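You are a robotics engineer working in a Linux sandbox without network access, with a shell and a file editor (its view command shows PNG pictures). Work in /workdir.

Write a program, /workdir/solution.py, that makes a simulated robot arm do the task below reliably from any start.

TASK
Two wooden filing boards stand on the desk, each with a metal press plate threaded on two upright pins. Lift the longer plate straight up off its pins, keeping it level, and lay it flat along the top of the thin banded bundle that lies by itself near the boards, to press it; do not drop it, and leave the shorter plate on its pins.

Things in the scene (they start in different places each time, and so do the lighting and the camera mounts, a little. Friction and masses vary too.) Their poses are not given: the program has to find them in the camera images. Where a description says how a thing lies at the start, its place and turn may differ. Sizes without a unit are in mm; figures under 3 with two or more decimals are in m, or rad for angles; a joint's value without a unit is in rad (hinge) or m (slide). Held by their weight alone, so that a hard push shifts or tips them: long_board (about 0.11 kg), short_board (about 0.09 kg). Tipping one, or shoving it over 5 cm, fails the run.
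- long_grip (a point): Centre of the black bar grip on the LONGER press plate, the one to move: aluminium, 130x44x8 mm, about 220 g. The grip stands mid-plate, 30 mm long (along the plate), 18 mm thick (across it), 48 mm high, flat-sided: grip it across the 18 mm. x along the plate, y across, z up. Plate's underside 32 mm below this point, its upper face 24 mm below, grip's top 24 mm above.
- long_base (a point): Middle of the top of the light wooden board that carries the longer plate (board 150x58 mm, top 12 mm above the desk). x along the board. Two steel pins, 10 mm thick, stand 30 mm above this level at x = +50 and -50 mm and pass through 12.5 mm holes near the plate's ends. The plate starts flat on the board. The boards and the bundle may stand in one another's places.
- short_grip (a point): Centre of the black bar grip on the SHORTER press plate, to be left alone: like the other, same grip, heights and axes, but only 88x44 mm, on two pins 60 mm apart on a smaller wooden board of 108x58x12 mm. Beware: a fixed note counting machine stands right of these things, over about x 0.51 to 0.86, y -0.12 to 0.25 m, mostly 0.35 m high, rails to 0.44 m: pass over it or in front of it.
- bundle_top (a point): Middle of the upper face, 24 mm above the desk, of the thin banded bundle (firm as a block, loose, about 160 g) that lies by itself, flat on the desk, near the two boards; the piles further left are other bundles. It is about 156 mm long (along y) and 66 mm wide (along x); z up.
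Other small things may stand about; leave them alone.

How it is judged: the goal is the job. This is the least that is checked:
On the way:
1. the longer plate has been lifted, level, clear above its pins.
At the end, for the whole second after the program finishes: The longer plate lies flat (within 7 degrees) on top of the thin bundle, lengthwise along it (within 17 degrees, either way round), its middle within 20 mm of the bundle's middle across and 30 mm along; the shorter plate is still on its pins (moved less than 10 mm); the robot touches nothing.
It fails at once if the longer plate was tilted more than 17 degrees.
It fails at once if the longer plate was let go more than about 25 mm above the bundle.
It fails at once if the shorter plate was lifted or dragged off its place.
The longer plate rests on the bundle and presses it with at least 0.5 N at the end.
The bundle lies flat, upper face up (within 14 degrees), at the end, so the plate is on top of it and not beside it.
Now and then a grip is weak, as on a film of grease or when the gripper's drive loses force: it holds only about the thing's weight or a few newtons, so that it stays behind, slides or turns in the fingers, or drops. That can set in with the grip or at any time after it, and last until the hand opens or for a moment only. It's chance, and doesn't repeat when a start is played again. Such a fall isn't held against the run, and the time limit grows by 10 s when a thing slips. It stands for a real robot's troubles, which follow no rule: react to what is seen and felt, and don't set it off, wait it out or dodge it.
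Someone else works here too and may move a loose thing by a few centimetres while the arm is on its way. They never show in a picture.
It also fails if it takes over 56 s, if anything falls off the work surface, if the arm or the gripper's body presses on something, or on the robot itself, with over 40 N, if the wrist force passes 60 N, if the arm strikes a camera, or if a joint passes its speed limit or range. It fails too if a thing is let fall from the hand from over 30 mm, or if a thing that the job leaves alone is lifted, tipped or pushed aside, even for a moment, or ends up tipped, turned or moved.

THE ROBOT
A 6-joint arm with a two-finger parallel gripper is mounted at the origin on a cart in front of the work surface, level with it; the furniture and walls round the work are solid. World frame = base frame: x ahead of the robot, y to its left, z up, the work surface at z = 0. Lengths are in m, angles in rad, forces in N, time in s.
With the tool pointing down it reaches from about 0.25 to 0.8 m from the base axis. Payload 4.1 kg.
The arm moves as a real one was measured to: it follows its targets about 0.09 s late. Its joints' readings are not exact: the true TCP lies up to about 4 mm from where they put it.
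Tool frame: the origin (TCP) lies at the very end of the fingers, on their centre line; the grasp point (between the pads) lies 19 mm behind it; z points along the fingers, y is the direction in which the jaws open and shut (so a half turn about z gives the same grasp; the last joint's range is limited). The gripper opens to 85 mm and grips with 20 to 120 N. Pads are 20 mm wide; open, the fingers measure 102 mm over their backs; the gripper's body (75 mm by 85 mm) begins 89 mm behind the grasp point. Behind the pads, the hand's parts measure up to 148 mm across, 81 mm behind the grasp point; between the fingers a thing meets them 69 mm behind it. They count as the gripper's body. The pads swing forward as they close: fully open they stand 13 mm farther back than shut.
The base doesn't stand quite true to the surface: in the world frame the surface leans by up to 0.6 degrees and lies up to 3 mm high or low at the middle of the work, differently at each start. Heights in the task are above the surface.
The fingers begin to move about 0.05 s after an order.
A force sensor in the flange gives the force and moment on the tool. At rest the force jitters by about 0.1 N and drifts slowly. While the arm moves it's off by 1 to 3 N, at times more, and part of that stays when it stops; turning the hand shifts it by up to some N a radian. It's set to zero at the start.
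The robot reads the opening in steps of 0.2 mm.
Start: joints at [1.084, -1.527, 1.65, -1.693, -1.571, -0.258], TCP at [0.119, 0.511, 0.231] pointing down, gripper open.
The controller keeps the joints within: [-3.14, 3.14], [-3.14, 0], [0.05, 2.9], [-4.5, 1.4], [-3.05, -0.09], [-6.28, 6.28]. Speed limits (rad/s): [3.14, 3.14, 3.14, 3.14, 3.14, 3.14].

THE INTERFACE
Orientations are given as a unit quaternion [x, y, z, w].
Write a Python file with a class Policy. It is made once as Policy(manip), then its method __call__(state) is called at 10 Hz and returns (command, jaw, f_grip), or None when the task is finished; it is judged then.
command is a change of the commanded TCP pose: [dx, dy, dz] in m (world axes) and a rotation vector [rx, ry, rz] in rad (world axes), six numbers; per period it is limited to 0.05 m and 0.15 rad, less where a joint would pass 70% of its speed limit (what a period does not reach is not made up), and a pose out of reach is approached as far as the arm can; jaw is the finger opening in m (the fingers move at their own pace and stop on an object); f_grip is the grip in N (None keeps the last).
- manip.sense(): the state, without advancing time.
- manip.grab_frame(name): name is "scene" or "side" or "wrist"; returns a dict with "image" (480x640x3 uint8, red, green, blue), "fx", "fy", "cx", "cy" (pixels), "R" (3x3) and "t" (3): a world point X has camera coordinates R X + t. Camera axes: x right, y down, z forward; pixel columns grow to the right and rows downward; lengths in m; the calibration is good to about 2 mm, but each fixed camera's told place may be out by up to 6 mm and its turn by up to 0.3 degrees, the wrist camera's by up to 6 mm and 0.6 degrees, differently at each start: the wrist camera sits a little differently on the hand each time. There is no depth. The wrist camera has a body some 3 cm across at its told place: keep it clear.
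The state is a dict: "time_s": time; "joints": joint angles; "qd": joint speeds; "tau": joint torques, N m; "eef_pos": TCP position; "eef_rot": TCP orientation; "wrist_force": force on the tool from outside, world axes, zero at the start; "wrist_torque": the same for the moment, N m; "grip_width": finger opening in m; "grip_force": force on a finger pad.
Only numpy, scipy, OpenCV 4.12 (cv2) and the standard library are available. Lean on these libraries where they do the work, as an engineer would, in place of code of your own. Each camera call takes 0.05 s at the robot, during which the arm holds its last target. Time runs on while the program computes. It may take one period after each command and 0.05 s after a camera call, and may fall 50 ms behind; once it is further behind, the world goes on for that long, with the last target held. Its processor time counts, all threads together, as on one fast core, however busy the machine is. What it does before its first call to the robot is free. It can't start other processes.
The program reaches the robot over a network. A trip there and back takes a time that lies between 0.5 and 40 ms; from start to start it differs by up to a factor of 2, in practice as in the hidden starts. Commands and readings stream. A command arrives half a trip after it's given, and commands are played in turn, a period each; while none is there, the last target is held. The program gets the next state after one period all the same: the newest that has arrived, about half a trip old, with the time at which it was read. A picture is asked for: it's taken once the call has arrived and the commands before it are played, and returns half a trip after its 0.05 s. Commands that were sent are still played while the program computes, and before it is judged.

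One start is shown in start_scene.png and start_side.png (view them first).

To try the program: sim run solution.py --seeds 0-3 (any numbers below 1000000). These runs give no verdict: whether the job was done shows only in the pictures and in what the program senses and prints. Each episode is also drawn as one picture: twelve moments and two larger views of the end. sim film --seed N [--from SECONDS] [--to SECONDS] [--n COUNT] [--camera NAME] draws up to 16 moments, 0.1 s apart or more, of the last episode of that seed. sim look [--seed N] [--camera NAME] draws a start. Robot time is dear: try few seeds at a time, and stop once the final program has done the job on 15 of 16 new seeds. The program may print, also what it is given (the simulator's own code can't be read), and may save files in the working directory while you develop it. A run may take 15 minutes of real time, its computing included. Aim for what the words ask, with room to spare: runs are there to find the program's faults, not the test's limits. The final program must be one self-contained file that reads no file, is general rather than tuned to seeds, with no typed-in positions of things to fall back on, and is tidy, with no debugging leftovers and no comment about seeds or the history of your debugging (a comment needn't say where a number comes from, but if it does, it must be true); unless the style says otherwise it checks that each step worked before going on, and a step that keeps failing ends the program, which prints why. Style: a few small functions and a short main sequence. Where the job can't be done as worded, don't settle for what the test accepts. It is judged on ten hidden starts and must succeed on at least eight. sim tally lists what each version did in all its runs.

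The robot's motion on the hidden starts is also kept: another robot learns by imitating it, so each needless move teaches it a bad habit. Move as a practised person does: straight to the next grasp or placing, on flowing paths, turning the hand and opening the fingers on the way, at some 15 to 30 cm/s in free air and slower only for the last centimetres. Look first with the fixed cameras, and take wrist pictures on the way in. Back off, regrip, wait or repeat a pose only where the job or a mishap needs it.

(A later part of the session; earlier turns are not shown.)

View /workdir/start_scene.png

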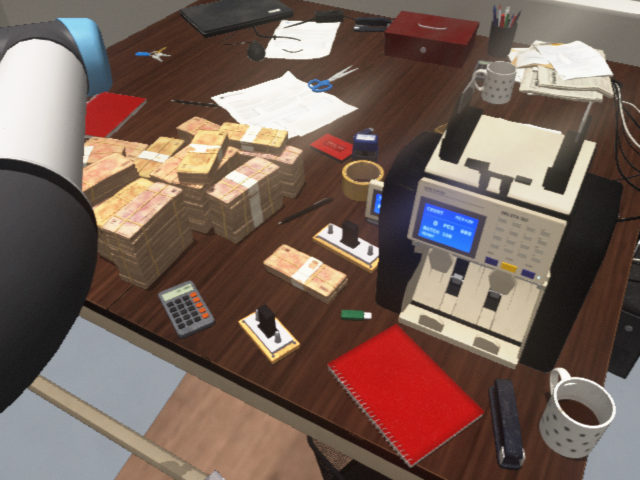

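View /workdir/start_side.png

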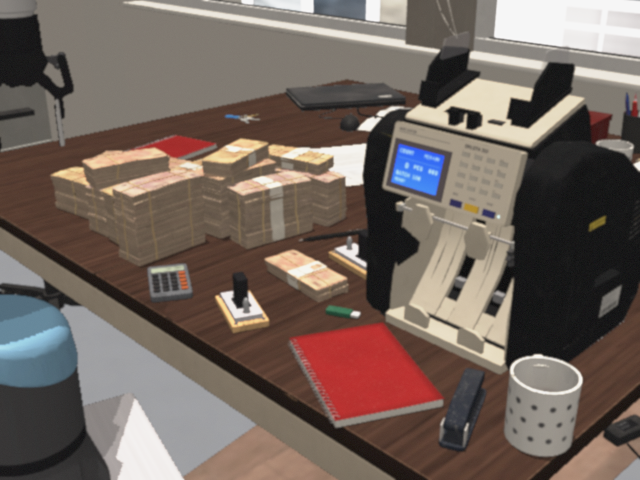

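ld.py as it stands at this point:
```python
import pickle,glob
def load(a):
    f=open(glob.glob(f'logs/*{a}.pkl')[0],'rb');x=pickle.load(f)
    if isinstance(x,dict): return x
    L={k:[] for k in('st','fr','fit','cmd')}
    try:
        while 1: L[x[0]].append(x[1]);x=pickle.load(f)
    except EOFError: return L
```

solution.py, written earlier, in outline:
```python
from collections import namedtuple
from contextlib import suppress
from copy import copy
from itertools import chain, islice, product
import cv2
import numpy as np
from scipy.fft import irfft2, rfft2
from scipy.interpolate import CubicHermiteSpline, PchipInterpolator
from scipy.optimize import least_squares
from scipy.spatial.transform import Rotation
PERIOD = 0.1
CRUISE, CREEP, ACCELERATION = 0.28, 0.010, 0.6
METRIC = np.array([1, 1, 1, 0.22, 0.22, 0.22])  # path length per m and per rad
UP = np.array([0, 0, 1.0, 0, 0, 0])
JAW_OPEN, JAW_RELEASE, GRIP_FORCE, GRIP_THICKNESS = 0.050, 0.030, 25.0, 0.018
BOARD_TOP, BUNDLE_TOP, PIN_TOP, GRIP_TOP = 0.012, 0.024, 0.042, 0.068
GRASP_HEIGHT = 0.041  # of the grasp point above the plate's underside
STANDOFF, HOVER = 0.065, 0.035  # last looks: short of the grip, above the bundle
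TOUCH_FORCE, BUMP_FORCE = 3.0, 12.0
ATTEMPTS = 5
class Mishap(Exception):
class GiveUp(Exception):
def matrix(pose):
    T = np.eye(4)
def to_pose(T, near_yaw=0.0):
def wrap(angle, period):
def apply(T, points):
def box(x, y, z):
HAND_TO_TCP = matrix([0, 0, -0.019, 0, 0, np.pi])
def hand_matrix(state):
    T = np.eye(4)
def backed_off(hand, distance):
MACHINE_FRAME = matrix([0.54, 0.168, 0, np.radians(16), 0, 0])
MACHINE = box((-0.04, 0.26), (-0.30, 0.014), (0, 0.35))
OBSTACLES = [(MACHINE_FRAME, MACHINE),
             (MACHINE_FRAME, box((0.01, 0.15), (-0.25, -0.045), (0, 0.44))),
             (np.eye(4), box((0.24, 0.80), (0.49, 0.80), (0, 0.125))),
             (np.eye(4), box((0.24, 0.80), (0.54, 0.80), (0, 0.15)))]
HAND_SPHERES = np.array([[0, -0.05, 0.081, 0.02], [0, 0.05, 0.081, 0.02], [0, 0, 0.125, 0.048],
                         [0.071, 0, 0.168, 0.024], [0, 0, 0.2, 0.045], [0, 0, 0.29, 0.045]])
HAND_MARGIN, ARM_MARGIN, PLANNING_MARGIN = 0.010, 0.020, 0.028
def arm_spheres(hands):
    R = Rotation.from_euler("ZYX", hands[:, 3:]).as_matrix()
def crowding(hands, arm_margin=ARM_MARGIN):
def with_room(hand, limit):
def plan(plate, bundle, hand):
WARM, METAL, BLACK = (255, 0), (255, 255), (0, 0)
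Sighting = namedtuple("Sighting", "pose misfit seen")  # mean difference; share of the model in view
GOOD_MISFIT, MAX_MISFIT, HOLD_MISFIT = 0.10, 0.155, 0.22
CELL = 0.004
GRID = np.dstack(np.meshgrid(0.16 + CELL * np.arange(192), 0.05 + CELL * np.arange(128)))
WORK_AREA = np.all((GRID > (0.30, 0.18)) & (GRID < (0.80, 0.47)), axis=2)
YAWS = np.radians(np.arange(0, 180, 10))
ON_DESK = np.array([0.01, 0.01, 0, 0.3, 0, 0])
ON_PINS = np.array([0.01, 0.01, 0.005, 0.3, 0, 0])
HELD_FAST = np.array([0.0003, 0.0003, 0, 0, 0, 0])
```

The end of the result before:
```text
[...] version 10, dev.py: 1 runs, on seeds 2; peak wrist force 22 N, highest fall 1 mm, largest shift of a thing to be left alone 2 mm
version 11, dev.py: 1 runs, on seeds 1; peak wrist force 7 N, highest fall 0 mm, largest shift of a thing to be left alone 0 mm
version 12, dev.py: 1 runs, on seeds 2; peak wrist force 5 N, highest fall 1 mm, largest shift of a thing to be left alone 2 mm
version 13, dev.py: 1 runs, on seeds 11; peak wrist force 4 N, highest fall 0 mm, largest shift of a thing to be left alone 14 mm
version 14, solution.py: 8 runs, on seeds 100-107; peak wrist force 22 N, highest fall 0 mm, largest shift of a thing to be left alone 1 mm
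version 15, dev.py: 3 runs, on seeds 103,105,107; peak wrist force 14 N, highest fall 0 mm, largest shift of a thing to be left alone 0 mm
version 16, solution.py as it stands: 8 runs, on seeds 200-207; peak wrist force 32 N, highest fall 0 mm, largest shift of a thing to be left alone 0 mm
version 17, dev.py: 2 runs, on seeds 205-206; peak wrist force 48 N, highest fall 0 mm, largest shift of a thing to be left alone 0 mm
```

```bash
cd /workdir && sed -n 284,452p solution.py
```

```bash
cd /workdir && python3 show.py 958803 189391; python3 -c "
from ld import load
import cv2,numpy as np
from solution import *
L=load('958803')
o=[]
for k in (1,2,3):
    im=L['fr'][k][1]['image'];m=material_maps(im)
    o.append(np.hstack([im[...,::-1],np.dstack([m[...,1],m[...,0],m[...,0]]).__mul__(255).astype('u1')]))
cv2.imwrite('g.png',np.vstack(o))"
```

View /workdir/g.png

```text
    def search(self, model, height, area):
        """Best matches, best first, of the model's plan view with the picture laid flat."""
        pixels = np.float32(project(self.P, np.dstack([GRID, np.full(area.shape, height + 0.01)])))
        maps, visible = (cv2.remap(m, pixels, None, cv2.INTER_LINEAR) for m in (self.maps, self.visible))
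        evidence = np.stack([*cv2.split(maps), np.ones_like(visible)]) * visible
        scores = irfft2((model.spectra * rfft2(evidence)).sum(axis=1))
        best = scores.max(axis=0) * area
        while best.max() > 10:
            i, j = np.unravel_index(best.argmax(), best.shape)
            yield np.r_[GRID[i, j], height, YAWS[scores[:, i, j].argmax()], 0, 0]
            cv2.circle(best, (j, i), 8, 0, cv2.FILLED)

    def hide_plate(self, pose):
        self.hide(matrix(pose), box(0.134, 0.048, (0, 0.008)))
        self.hide(matrix(pose), box(0.032, 0.020, (0, 0.056)))

    def follow_plate(self, expected):
        """The plate's pose: `expected` itself unless clearly seen to differ; None if not seen."""
        view = copy(self)
        view.visible = self.visible.copy()
        for side in (-1, 1):  # the bundle's white band may lie behind these edges
            view.hide(matrix(expected), box(0.05, (side * 0.016, side * 0.045), (-0.01, 0.008)))
        kept = view.fit(PLATE, expected, HELD_FAST)
        if kept.misfit < 0.07:
            return expected
        shifted = view.fit(PLATE, expected - np.outer(np.arange(0, 0.036, 0.003), UP), SLIDING)
        climbed = shifted.pose[2] > expected[2] + 0.004  # it cannot: something bright lies behind it
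        if shifted.misfit < min(kept.misfit - 0.04, HOLD_MISFIT) and not climbed:
            return shifted.pose
        return expected if kept.misfit < HOLD_MISFIT else None

    def fit(self, model, guesses, spread):
        """Refine the best of the guessed poses by drawing the model and comparing it with the picture."""
        guesses = np.atleast_2d(guesses)
        guess = guesses[len(guesses) // 2]
        outline = project(self.P @ matrix(guess), np.vstack([c for c, _ in model.parts]))
        scale = (self.P @ np.r_[guess[:3], 1])[2] / self.focal / 0.002  # to cells of 2 mm
        low = np.maximum(outline.min(axis=0) * scale - 8, 0)
        high = np.minimum(outline.max(axis=0) * scale + 8, np.array(self.visible.shape[::-1]) * scale)
        size = np.int32(high - low)
        if size.min() < 12:
            return Sighting(guess, 1.0, 0.0)
        crop = np.array([[2 * scale, 0, -2 * low[0]], [0, 2 * scale, -2 * low[1]], [0, 0, 1]])

        def shrink(image):
            return cv2.resize(image, size, interpolation=cv2.INTER_AREA)

        def draw(pose):
            canvas = np.zeros((2 * size[1], 2 * size[0], 2), np.uint8)
            P = crop @ self.P @ matrix(pose)
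            for corners, colour in model.parts:
                fill(canvas, project(P, corners), colour)
            return shrink(canvas) * np.float32(1 / 255)

        maps, visible = (shrink(cv2.warpAffine(m, crop[:2], 2 * size)) for m in (self.maps, self.visible))
        weight = visible[..., None] * model.channels
        whole = cv2.contourArea(cv2.convexHull(np.float32(outline * scale)))
        if (draw(guess)[..., 0] * visible).sum() < 0.03 * whole:
            return Sighting(guess, 1.0, 0.0)

        def difference(pose):
            return cv2.GaussianBlur((draw(pose) - maps) * weight, (7, 7), 1.3)[::2, ::2].ravel()

        guess = min(guesses, key=lambda pose: np.linalg.norm(difference(pose)))
        step = np.array([0.0012, 0.0012, 0.005, 0.025, 0.05, 0.06])
        free = np.diag(step)
        ray = self.eye - guess[:3]
        free[2, :3] = ray * step[2] / ray[2]  # along the line of sight, height only changes size
        free, firmness = free[spread > 0], 0.3 * step[spread > 0] / spread[spread > 0]

        def residual(x):
            return np.r_[difference(guess + x @ free), firmness * x]

        def jacobian(x):
            return np.column_stack([residual(x + dx) - residual(x - dx) for dx in np.eye(len(x)) / 2])

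        x = least_squares(residual, np.zeros(len(free)), jacobian, method="lm", max_nfev=7, xtol=0.02, ftol=0.01).x
        pose = guess + x @ free
        drawing = draw(pose)
        region = cv2.dilate(drawing[..., 0], np.ones((5, 5)))[..., None] * weight
        misfit = (np.abs(drawing - maps) * region).sum() / max(region.sum(), 1)
        return Sighting(pose, misfit, (drawing[..., 0] * visible).sum() / whole)

    def find(self, model, height, spread, least_seen, known=None, not_at=None):
        """The model's pose, or None. A `known` pose is refined, and left only for a better one nearby."""
        area = WORK_AREA if known is None else np.linalg.norm(GRID - known[:2], axis=2) < 0.07
        if not_at is not None:
            area = area & (np.linalg.norm(GRID - not_at[:2], axis=2) > 0.05)
        best, bar = None, MAX_MISFIT
        guesses = chain([] if known is None else [known], self.search(model, height, area))
        for guess in islice(guesses, 3):
            for _ in range(3):  # a fit only looks close to its guess: follow one that runs far
                pose, misfit, seen = self.fit(model, guess, spread)
                if np.linalg.norm((pose - guess)[:2]) < 0.01 or misfit > 2 * MAX_MISFIT or seen < least_seen / 2:
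                    break
                guess = pose
            if misfit < bar and seen > least_seen:
                best, bar = pose, misfit - 0.04
                if misfit < GOOD_MISFIT:
                    break
        return best


# ---------------------------------------------------------------- the robot

def step_lengths(length, speed, top_speed, end_speed):
    """Distance to cover in each period along a path, with limited acceleration."""
    steps, change = [], ACCELERATION * PERIOD
    while (left := length - sum(steps)) > 0.4 * max(end_speed, CREEP) * PERIOD or not steps:
        braking = np.sqrt((end_speed - change / 2) ** 2 + 2 * ACCELERATION * left) - change / 2
        speed = min(speed + change, top_speed, max(braking, end_speed, CREEP))
        steps.append(speed * PERIOD)
    return np.array(steps) * length / sum(steps)


class Robot:
    """Smooth moves and wrist pictures. Moves are generators of commands."""

    def __init__(self, manip, state):
        self.manip, self.state = manip, state
        self.pose, self.velocity = to_pose(hand_matrix(state)), np.zeros(6)
        self.jaw, self.holding, self.held_width = JAW_OPEN, False, None
        frame = manip.grab_frame("wrist")
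        self.mount = camera_matrices(frame)[1] @ hand_matrix(state)
        self.camera_shift = wrist_camera_shift(frame, hand_matrix(state), state["grip_width"])

    def look(self):
        """A wrist picture with the hand's own parts masked, and where the hand was."""
        frame = self.manip.grab_frame("wrist")
        view = View(frame, self.camera_shift)
        hand = np.linalg.inv(camera_matrices(frame)[1]) @ self.mount
        half = self.state["grip_width"] / 2
        for side in (-1, 1):
            finger = box(0.024, (side * (half - 0.001), side * (half + 0.012)), (-0.02, 0.05))
            root = box((-0.05, 0.015), (side * half, side * (half + 0.016)), (0.04, 0.11))
            knuckle = box((-0.05, 0.016), (side * half, side * 0.076), (0.075, 0.11))
            view.hide(hand, finger)
            view.hide(hand, np.vstack([root, knuckle]))
        view.hide(hand, box((-0.05, 0.018), 0.16, (0.08, 0.11)))
        return view, hand

    def step(self, pose):
        before, after = matrix(self.pose) @ HAND_TO_TCP, matrix(pose) @ HAND_TO_TCP
        turn = Rotation.from_matrix(after[:3, :3] @ before[:3, :3].T).as_rotvec()
        self.pose, self.velocity = pose, (pose - self.pose) / PERIOD
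        yield np.r_[after[:3, 3] - before[:3, 3], turn], self.jaw, GRIP_FORCE
        if self.holding and self.state["grip_width"] < GRIP_THICKNESS - 0.005:
            self.holding = False
            raise Mishap("the plate slipped out of the fingers")

    def feels_slip(self):
        """The pads sink in further as a grip slides out of them, and ease when the drive weakens."""
        width = self.state["grip_width"]
        changed = self.held_width is not None and abs(width - self.held_width) > 0.0004
        if changed or self.held_width is None:
            self.held_width = width
        return changed

    def glide(self, knots, end_speed=0.0, heading=None, top_speed=CRUISE):
        """Flow on through `knots`, ending along `heading`. Returns False if a slip cuts it short."""
        points = np.vstack([self.pose, knots])
        chords = np.r_[0, np.cumsum(np.linalg.norm(np.diff(points, axis=0) * METRIC, axis=1) + 1e-6)]
        tangents = PchipInterpolator(chords, points).derivative()(chords)
        speed = np.linalg.norm(self.velocity * METRIC)
        if speed > CREEP / 2:
            tangents[0] = self.velocity / speed
        if heading is not None:
            tangents[-1] = heading / np.linalg.norm(heading * METRIC)
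        spline = CubicHermiteSpline(chords, points, tangents)
```

```text
== 958803
1 t=0.0 L [0.3876 0.2461 0.0077 1.4526 0.     0.    ] mis 0.057 seen 0.81 
1 t=0.0 L [0.3876 0.2461 0.0077 1.4526 0.     0.    ] mis 0.059 seen 0.80 
1 t=0.0 B [0.5996 0.3814 0.     2.9233 0.     0.    ] mis 0.042 seen 1.05 
1 t=0.0 B [0.5995 0.3812 0.     2.9347 0.     0.    ] mis 0.042 seen 1.02 
1 t=0.0 S [0.4881 0.2694 0.012  1.6319 0.     0.    ] mis 0.062 seen 0.67 
1 t=0.0 S [0.4878 0.2689 0.012  1.6359 0.     0.    ] mis 0.062 seen 0.70 
2 t=1.3 L [0.3891 0.2487 0.0095 1.5153 0.     0.    ] mis 0.096 seen 0.75 
2 t=1.3 B [0.6007 0.3834 0.     2.8456 0.     0.    ] mis 0.165 seen 0.03 
2 t=1.3 B [0.5864 0.3418 0.     2.1273 0.     0.    ] mis 0.233 seen 0.03 
2 t=1.3 B [0.5854 0.4251 0.     0.9536 0.     0.    ] mis 0.196 seen 0.02 
3 t=2.0 L [0.3883 0.2494 0.0159 1.4967 0.     0.    ] mis 0.162 seen 0.87 
3 t=2.0 L [0.3881 0.2487 0.0152 1.4951 0.     0.    ] mis 0.161 seen 0.82 
3 t=2.0 L [0.436  0.296  0.0173 0.128  0.     0.    ] mis 0.230 seen 0.74 
4 t=2.6 L [0.388  0.2486 0.0135 1.4958 0.     0.    ] mis 0.157 seen 0.83 
4 t=2.6 L [0.4357 0.2993 0.0244 0.1242 0.     0.    ] mis 0.230 seen 0.79 
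4 t=2.6 L [0.6487 0.2823 0.0117 1.9661 0.     0.    ] mis 0.000 seen 0.00 
4 t=2.6 B [0.5977 0.3921 0.     2.9492 0.     0.    ] mis 0.036 seen 0.07 
4 t=2.6 B [0.5977 0.3921 0.     2.9492 0.     0.    ] mis 0.035 seen 0.07 
4 t=2.6 B [0.5468 0.4036 0.     2.8304 0.     0.    ] mis 0.115 seen 0.06 
4 t=2.6 B [0.5754 0.3941 0.     2.8235 0.     0.    ] mis 0.120 seen 0.06 
5 t=3.9 L [0.4451 0.2967 0.0348 0.0179 0.     0.    ] mis 0.207 seen 0.78 
5 t=3.9 L [0.3953 0.2495 0.0263 1.4782 0.     0.    ] mis 0.093 seen 0.39 
5 t=3.9 L [0.5998 0.3895 0.0169 2.9548 0.     0.    ] mis 0.350 seen 0.91 
5 t=3.9 B [0.5985 0.3893 0.     2.9553 0.     0.    ] mis 0.060 seen 1.04 
6 t=5.0 L [0.39   0.2386 0.0037 1.4755 0.     0.    ] mis 0.032 seen 0.48 
6 t=5.0 B [0.6015 0.3849 0.     2.9522 0.     0.    ] mis 0.061 seen 1.02 
7 t=5.8 L [0.3873 0.2419 0.0054 1.4773 0.     0.    ] mis 0.078 seen 0.74 
7 t=5.8 B [0.5938 0.3866 0.     2.9632 0.     0.    ] mis 0.045 seen 0.92 
8 t=6.6 L [0.3877 0.2471 0.0132 1.4817 0.     0.    ] mis 0.175 seen 0.90 
8 t=6.6 L [0.3881 0.2477 0.0155 1.4979 0.     0.    ] mis 0.182 seen 0.85 
8 t=6.6 L [0.4352 0.2949 0.0193 0.1391 0.     0.    ] mis 0.243 seen 0.81 
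9 t=7.3 L [0.3883 0.2475 0.0139 1.4943 0.     0.    ] mis 0.189 seen 0.85 
9 t=7.3 L [0.4364 0.2978 0.024  0.1241 0.     0.    ] mis 0.236 seen 0.84 
9 t=7.3 L [0.6414 0.2873 0.0119 1.8908 0.     0.    ] mis 0.000 seen 0.00 
9 t=7.3 B [0.5941 0.3914 0.     2.94   0.     0.    ] mis 0.028 seen 0.02 
9 t=7.3 B [0.532  0.402  0.     2.9671 0.     0.    ] mis 1.000 seen 0.00 
9 t=7.3 B [0.564  0.398  0.     2.9671 0.     0.    ] mis 1.000 seen 0.00 
10 t=8.4 L [0.445  0.2971 0.034  0.0346 0.     0.    ] mis 0.219 seen 0.78 
10 t=8.4 L [0.3951 0.2485 0.0216 1.4973 0.     0.    ] mis 0.098 seen 0.43 
10 t=8.4 B [0.5983 0.3895 0.     2.955  0.     0.    ] mis 0.061 seen 1.03 
11 t=9.5 L [0.3921 0.2522 0.0307 1.503  0.     0.    ] mis 0.238 seen 0.90 
11 t=9.5 L [0.3883 0.2466 0.0114 1.5021 0.     0.    ] mis 0.174 seen 0.83 
11 t=9.5 L [0.4366 0.2951 0.0181 0.125  0.     0.    ] mis 0.236 seen 0.80 
12 t=10.2 L [0.3886 0.2493 0.0159 1.4935 0.     0.    ] mis 0.175 seen 0.88 
12 t=10.2 L [0.4368 0.2982 0.0253 0.1156 0.     0.    ] mis 0.232 seen 0.85 
12 t=10.2 L [0.5216 0.4042 0.0177 2.9471 0.     0.    ] mis 0.241 seen 0.07 
12 t=10.2 B [0.5964 0.3907 0.     2.9372 0.     0.    ] mis 0.026 seen 0.08 
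12 t=10.2 B [0.5369 0.4048 0.     2.8861 0.     0.    ] mis 0.073 seen 0.07 
12 t=10.2 B [0.5843 0.3926 0.     2.8975 0.     0.    ] mis 0.062 seen 0.08 
13 t=11.4 L [0.4451 0.2972 0.0336 0.0245 0.     0.    ] mis 0.209 seen 0.78 
13 t=11.4 L [0.3953 0.2493 0.0245 1.4838 0.     0.    ] mis 0.099 seen 0.41 
13 t=11.4 B [0.5983 0.3895 0.     2.955  0.     0.    ] mis 0.061 seen 1.02 
14 t=12.4 L [0.3935 0.2533 0.0306 1.5142 0.     0.    ] mis 0.253 seen 0.89 
14 t=12.4 L [0.3886 0.2476 0.0157 1.4893 0.     0.    ] mis 0.187 seen 0.86 
14 t=12.4 L [0.4367 0.2956 0.019  0.1159 0.     0.    ] mis 0.236 seen 0.81 
15 t=13.1 L [0.3883 0.25   0.0171 1.5002 0.     0.    ] mis 0.179 seen 0.88 
15 t=13.1 L [0.4364 0.2984 0.0265 0.12   0.     0.    ] mis 0.232 seen 0.84 
15 t=13.1 L [0.5193 0.4055 0.0285 2.9479 0.     0.    ] mis 0.210 seen 0.07 
15 t=13.1 B [0.5957 0.3908 0.     2.9356 0.     0.    ] mis 0.026 seen 0.07 
15 t=13.1 B [0.5329 0.4055 0.     2.8998 0.     0.    ] mis 0.064 seen 0.07 
15 t=13.1 B [0.5938 0.3912 0.     2.9236 0.     0.    ] mis 0.035 seen 0.07 
15 t=13.1 B [0.5954 0.3909 0.     2.934  0.     0.    ] mis 0.027 seen 0.07 
16 t=14.2 L [0.4451 0.2969 0.0331 0.0281 0.     0.    ] mis 0.209 seen 0.78 
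16 t=14.2 L [0.3958 0.2503 0.0294 1.4795 0.     0.    ] mis 0.099 seen 0.42 
16 t=14.2 B [0.5983 0.3894 0.     2.9571 0.     0.    ] mis 0.061 seen 1.02 
17 t=15.3 L [0.3949 0.2561 0.0383 1.5105 0.     0.    ] mis 0.260 seen 0.91 
17 t=15.3 L [0.3881 0.2467 0.0125 1.4895 0.     0.    ] mis 0.185 seen 0.84 
17 t=15.3 L [0.4367 0.2956 0.0193 0.1157 0.     0.    ] mis 0.237 seen 0.81 
18 t=16.0 L [0.3884 0.2485 0.0162 1.4913 0.     0.    ] mis 0.163 seen 0.87 
18 t=16.0 L [0.4371 0.2978 0.0247 0.1164 0.     0.    ] mis 0.229 seen 0.84 
18 t=16.0 L [0.528  0.4027 0.0227 2.957  0.     0.    ] mis 0.204 seen 0.07 
18 t=16.0 B [0.5952 0.391  0.     2.9351 0.     0.    ] mis 0.026 seen 0.07 
18 t=16.0 B [0.5354 0.4048 0.     2.9053 0.     0.    ] mis 0.060 seen 0.07 
18 t=16.0 B [0.5802 0.394  0.     2.9105 0.     0.    ] mis 0.056 seen 0.07 
== 189391
1 t=0.0 L [0.5188 0.3253 0.021  0.8729 0.     0.    ] mis 0.086 seen 0.86 
1 t=0.0 L [0.5193 0.3259 0.0202 0.8704 0.     0.    ] mis 0.089 seen 0.83 
1 t=0.0 B [0.3775 0.2529 0.     1.6271 0.     0.    ] mis 0.050 seen 1.02 
1 t=0.0 S [0.7045 0.3876 0.012  1.2536 0.     0.    ] mis 0.078 seen 0.60 
2 t=1.7 L [0.5216 0.3273 0.0077 0.8906 0.     0.    ] mis 0.028 seen 0.77 
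2 t=1.7 B [0.3779 0.2485 0.     1.6458 0.     0.    ] mis 0.067 seen 0.82 
3 t=2.5 L [0.5205 0.3269 0.0099 0.8895 0.     0.    ] mis 0.024 seen 0.84 
4 t=3.9 P [ 0.5206  0.327   0.0461  0.8895 -0.0001  0.0001] mis 0.070 seen 0.49 d [-0.0232  0.069   0.      0.      0.      0.    ]
4 t=3.9 B [ 0.3969  0.2428 -0.0021  1.6782  0.      0.    ] mis 0.024 seen 0.38 
4 t=3.9 B [ 0.3969  0.2428 -0.0021  1.6782  0.      0.    ] mis 0.024 seen 0.37 
4 t=3.9 B [ 0.3497  0.2746 -0.0021  0.2841  0.      0.    ] mis 0.075 seen 0.39 
4 t=3.9 B [ 0.3497  0.2746 -0.0021  0.2841  0.      0.    ] mis 0.074 seen 0.42 
5 t=5.2 P [ 0.3445  0.2712  0.0611  0.1791  0.     -0.0001] mis 0.078 seen 0.49 d [ 0.3081 -0.1992  0.      0.      0.      0.    ]
5 t=5.2 P [ 0.3494  0.2715  0.0667  0.1791 -0.0156 -0.0001] mis 0.094 seen 0.58 d [  5.1984   0.1175   5.613    0.     -15.5693   0.    ]
5 t=5.2 B [ 0.3587  0.2759 -0.0021  0.2771  0.      0.    ] mis 0.127 seen 0.41 
5 t=5.2 B [ 0.3974  0.2463 -0.0021  1.6017  0.      0.    ] mis 0.065 seen 0.81 
6 t=7.0 P [ 0.3343  0.2638  0.0278  0.2759 -0.0654 -0.0945] mis 0.164 seen 0.70 d [ -2.1389  -1.3226   9.4078   7.3639 -67.1224 -94.7889]
6 t=7.0 P [ 0.3308  0.2626  0.0249  0.2858 -0.0388 -0.0917] mis 0.167 seen 0.78 d [  6.7832   0.5979  15.0091 -63.2973 -38.8304 -91.7408]
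6 t=7.0 P [0.3349 0.2645 0.0184 0.2686 0.0018 0.0003] mis 0.317 seen 0.57 d [-1.5477 -0.6144  0.      0.      0.      0.    ]
6 t=7.0 P [ 0.333   0.2644  0.0225  0.2686 -0.1352  0.0003] mis 0.170 seen 0.51 d [  -3.4047   -0.6763    4.1245    0.     -136.9918    0.    ]
6 t=7.0 B [ 0.3945  0.246  -0.0021  1.6528  0.      0.    ] mis 0.096 seen 1.00 
7 t=9.0 P [ 0.3429  0.2794  0.0678  0.0267  0.1847 -0.0529] mis 0.150 seen 0.76 d [  14.9081   17.4437   57.9352 -147.7829  184.7429  -52.879 ]
7 t=9.0 P [ 0.3656  0.3029  0.1333 -0.0675  0.2323 -0.0063] mis 0.163 seen 0.72 d [ 22.709   23.4564  65.4772 -94.2757  47.5896  46.5542]
7 t=9.0 P [ 0.3702  0.3144  0.1622 -0.2608  0.7002  0.0898] mis 0.163 seen 0.55 d [   4.6285   11.5069   28.9578 -193.3112  467.8644   96.0764]
7 t=9.0 P [ 0.3887  0.2421  0.0465  1.7843 -0.1896 -0.0341] mis 0.107 seen 0.29 d [  12.6634   16.1499   36.5799   38.9679 -189.5807  -34.1216]
7 t=9.0 P [ 0.3887  0.2438  0.0496  1.7654 -0.2268 -0.0571] mis 0.108 seen 0.25 d [  0.0386   1.6789   3.1258 -18.9461 -37.2427 -23.0047]
7 t=9.0 P [ 0.5284  0.2177 -0.0541  1.8768 -0.0311 -0.0412] mis 0.257 seen 0.05 d [  4.433  -24.3013 -63.9943 -43.0295 -31.1265 -41.2099]
7 t=9.0 B [ 0.3973  0.2433 -0.0021  1.6564  0.      0.    ] mis 0.134 seen 0.34 
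7 t=9.0 B [ 0.3977  0.2434 -0.0021  1.6521  0.      0.    ] mis 0.124 seen 0.34 
7 t=9.0 B [ 0.3746  0.2474 -0.0021  1.2214  0.      0.    ] mis 0.190 seen 0.37 
7 t=9.0 B [ 0.379   0.2446 -0.0021  1.3378  0.      0.    ] mis 0.173 seen 0.36 
8 t=10.2 P [ 0.3467  0.2666  0.0322  0.2217 -0.218  -0.0133] mis 0.107 seen 0.51 d [  18.6586    8.5955   22.3559   47.1252 -217.9961  -13.3446]
8 t=10.2 P [ 0.3506  0.2685  0.0368  0.2219 -0.2411 -0.0105] mis 0.117 seen 0.51 d [  3.9432   1.9315   4.5384   0.2409 -23.1143   2.8079]
8 t=10.2 P [ 0.3843  0.231   0.0183  1.8249 -0.1751  0.0124] mis 0.196 seen 0.38 d [   8.2739    4.9613    8.472    79.5617 -175.0905   12.3807]
8 t=10.2 P [ 0.3354  0.4181 -0.0084  1.213  -0.3108  0.1178] mis 0.261 seen 0.41 d [ -16.6068    8.0513  -18.3224 -183.2562 -310.839   117.8323]
8 t=10.2 P [ 0.335   0.4185 -0.0084  1.2094 -0.3159  0.1556] mis 0.257 seen 0.48 d [-0.3843  0.4823  0.0524 -3.6452 -5.0716 37.7932]
8 t=10.2 B [ 0.3971  0.2412 -0.0021  1.6323  0.      0.    ] mis 0.139 seen 0.62 
8 t=10.2 B [ 0.3974  0.2412 -0.0021  1.6334  0.      0.    ] mis 0.136 seen 0.62 
8 t=10.2 B [ 0.4366  0.2875 -0.0021  0.1174  0.      0.    ] mis 0.267 seen 1.00 
9 t=11.5 P [ 0.3347  0.264   0.0335  0.2242 -0.078   0.035 ] mis 0.116 seen 0.50 d [   6.6756    6.0306   23.5923 -124.8399  -77.9698   34.9955]
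9 t=11.5 P [0.628  0.426  0.0099 2.2689 0.     0.    ] mis 1.000 seen 0.00 d [0. 0. 0. 0. 0. 0.]
9 t=11.5 P [0.732  0.302  0.0099 2.2689 0.     0.    ] mis 1.000 seen 0.00 d [0. 0. 0. 0. 0. 0.]
9 t=11.5 B [ 0.3947  0.245  -0.0021  1.6552  0.      0.    ] mis 0.137 seen 0.71 
9 t=11.5 B [ 0.3959  0.244  -0.0021  1.6726  0.      0.    ] mis 0.128 seen 0.70 
9 t=11.5 B [ 0.3953  0.2477 -0.0021  1.7537  0.      0.    ] mis 0.157 seen 0.69 
9 t=11.5 B [ 0.3939  0.2425 -0.0021  1.6702  0.      0.    ] mis 0.151 seen 0.69 
10 t=12.4 P [ 0.3325  0.2628  0.0268  0.2463 -0.1661 -0.065 ] mis 0.162 seen 0.76 d [ -2.2041  -1.1917  -6.6238  22.0248 -88.1775 -64.9737]
10 t=12.4 P [ 0.332   0.2633  0.0251  0.2559 -0.1381 -0.0492] mis 0.131 seen 0.89 d [   3.9789    1.2904   15.1887  -93.2058 -138.1488  -49.1609]
11 t=13.8 P [ 0.3317  0.2624  0.0439  0.2559 -0.1373 -0.0001] mis 0.139 seen 0.41 d [-0.0667 -0.7612  0.      0.      0.      0.    ]
11 t=13.8 P [ 0.3333  0.261   0.052   0.2559 -0.1399 -0.0001] mis 0.195 seen 0.52 d [ 1.5372 -2.1652  8.0884  0.     -2.6094  0.    ]
11 t=13.8 B [ 0.3961  0.2457 -0.0021  1.6528  0.      0.    ] mis 0.067 seen 0.79 
12 t=15.2 P [ 0.3954  0.2454  0.0617  1.6359 -0.0016  0.0001] mis 0.077 seen 0.41 d [ 0.0675 -0.5134  0.      0.      0.      0.    ]
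12 t=15.2 P [ 0.3956  0.2446  0.0569  1.6359 -0.0451  0.0001] mis 0.066 seen 0.46 d [  0.2209  -1.2915  -4.7333   0.     -43.4523   0.    ]
12 t=15.2 B [ 0.3976  0.2444 -0.0021  1.6465  0.      0.    ] mis 0.042 seen 0.13 
13 t=16.9 P [ 0.401   0.2371  0.0247  1.643   0.0388 -0.032 ] mis 0.090 seen 0.78 d [  1.7874  -7.6839  -7.0731  -3.6684  39.4376 -26.7905]
13 t=16.9 B [ 0.3976  0.2443 -0.0021  1.6459  0.      0.    ] mis 0.040 seen 0.27
```

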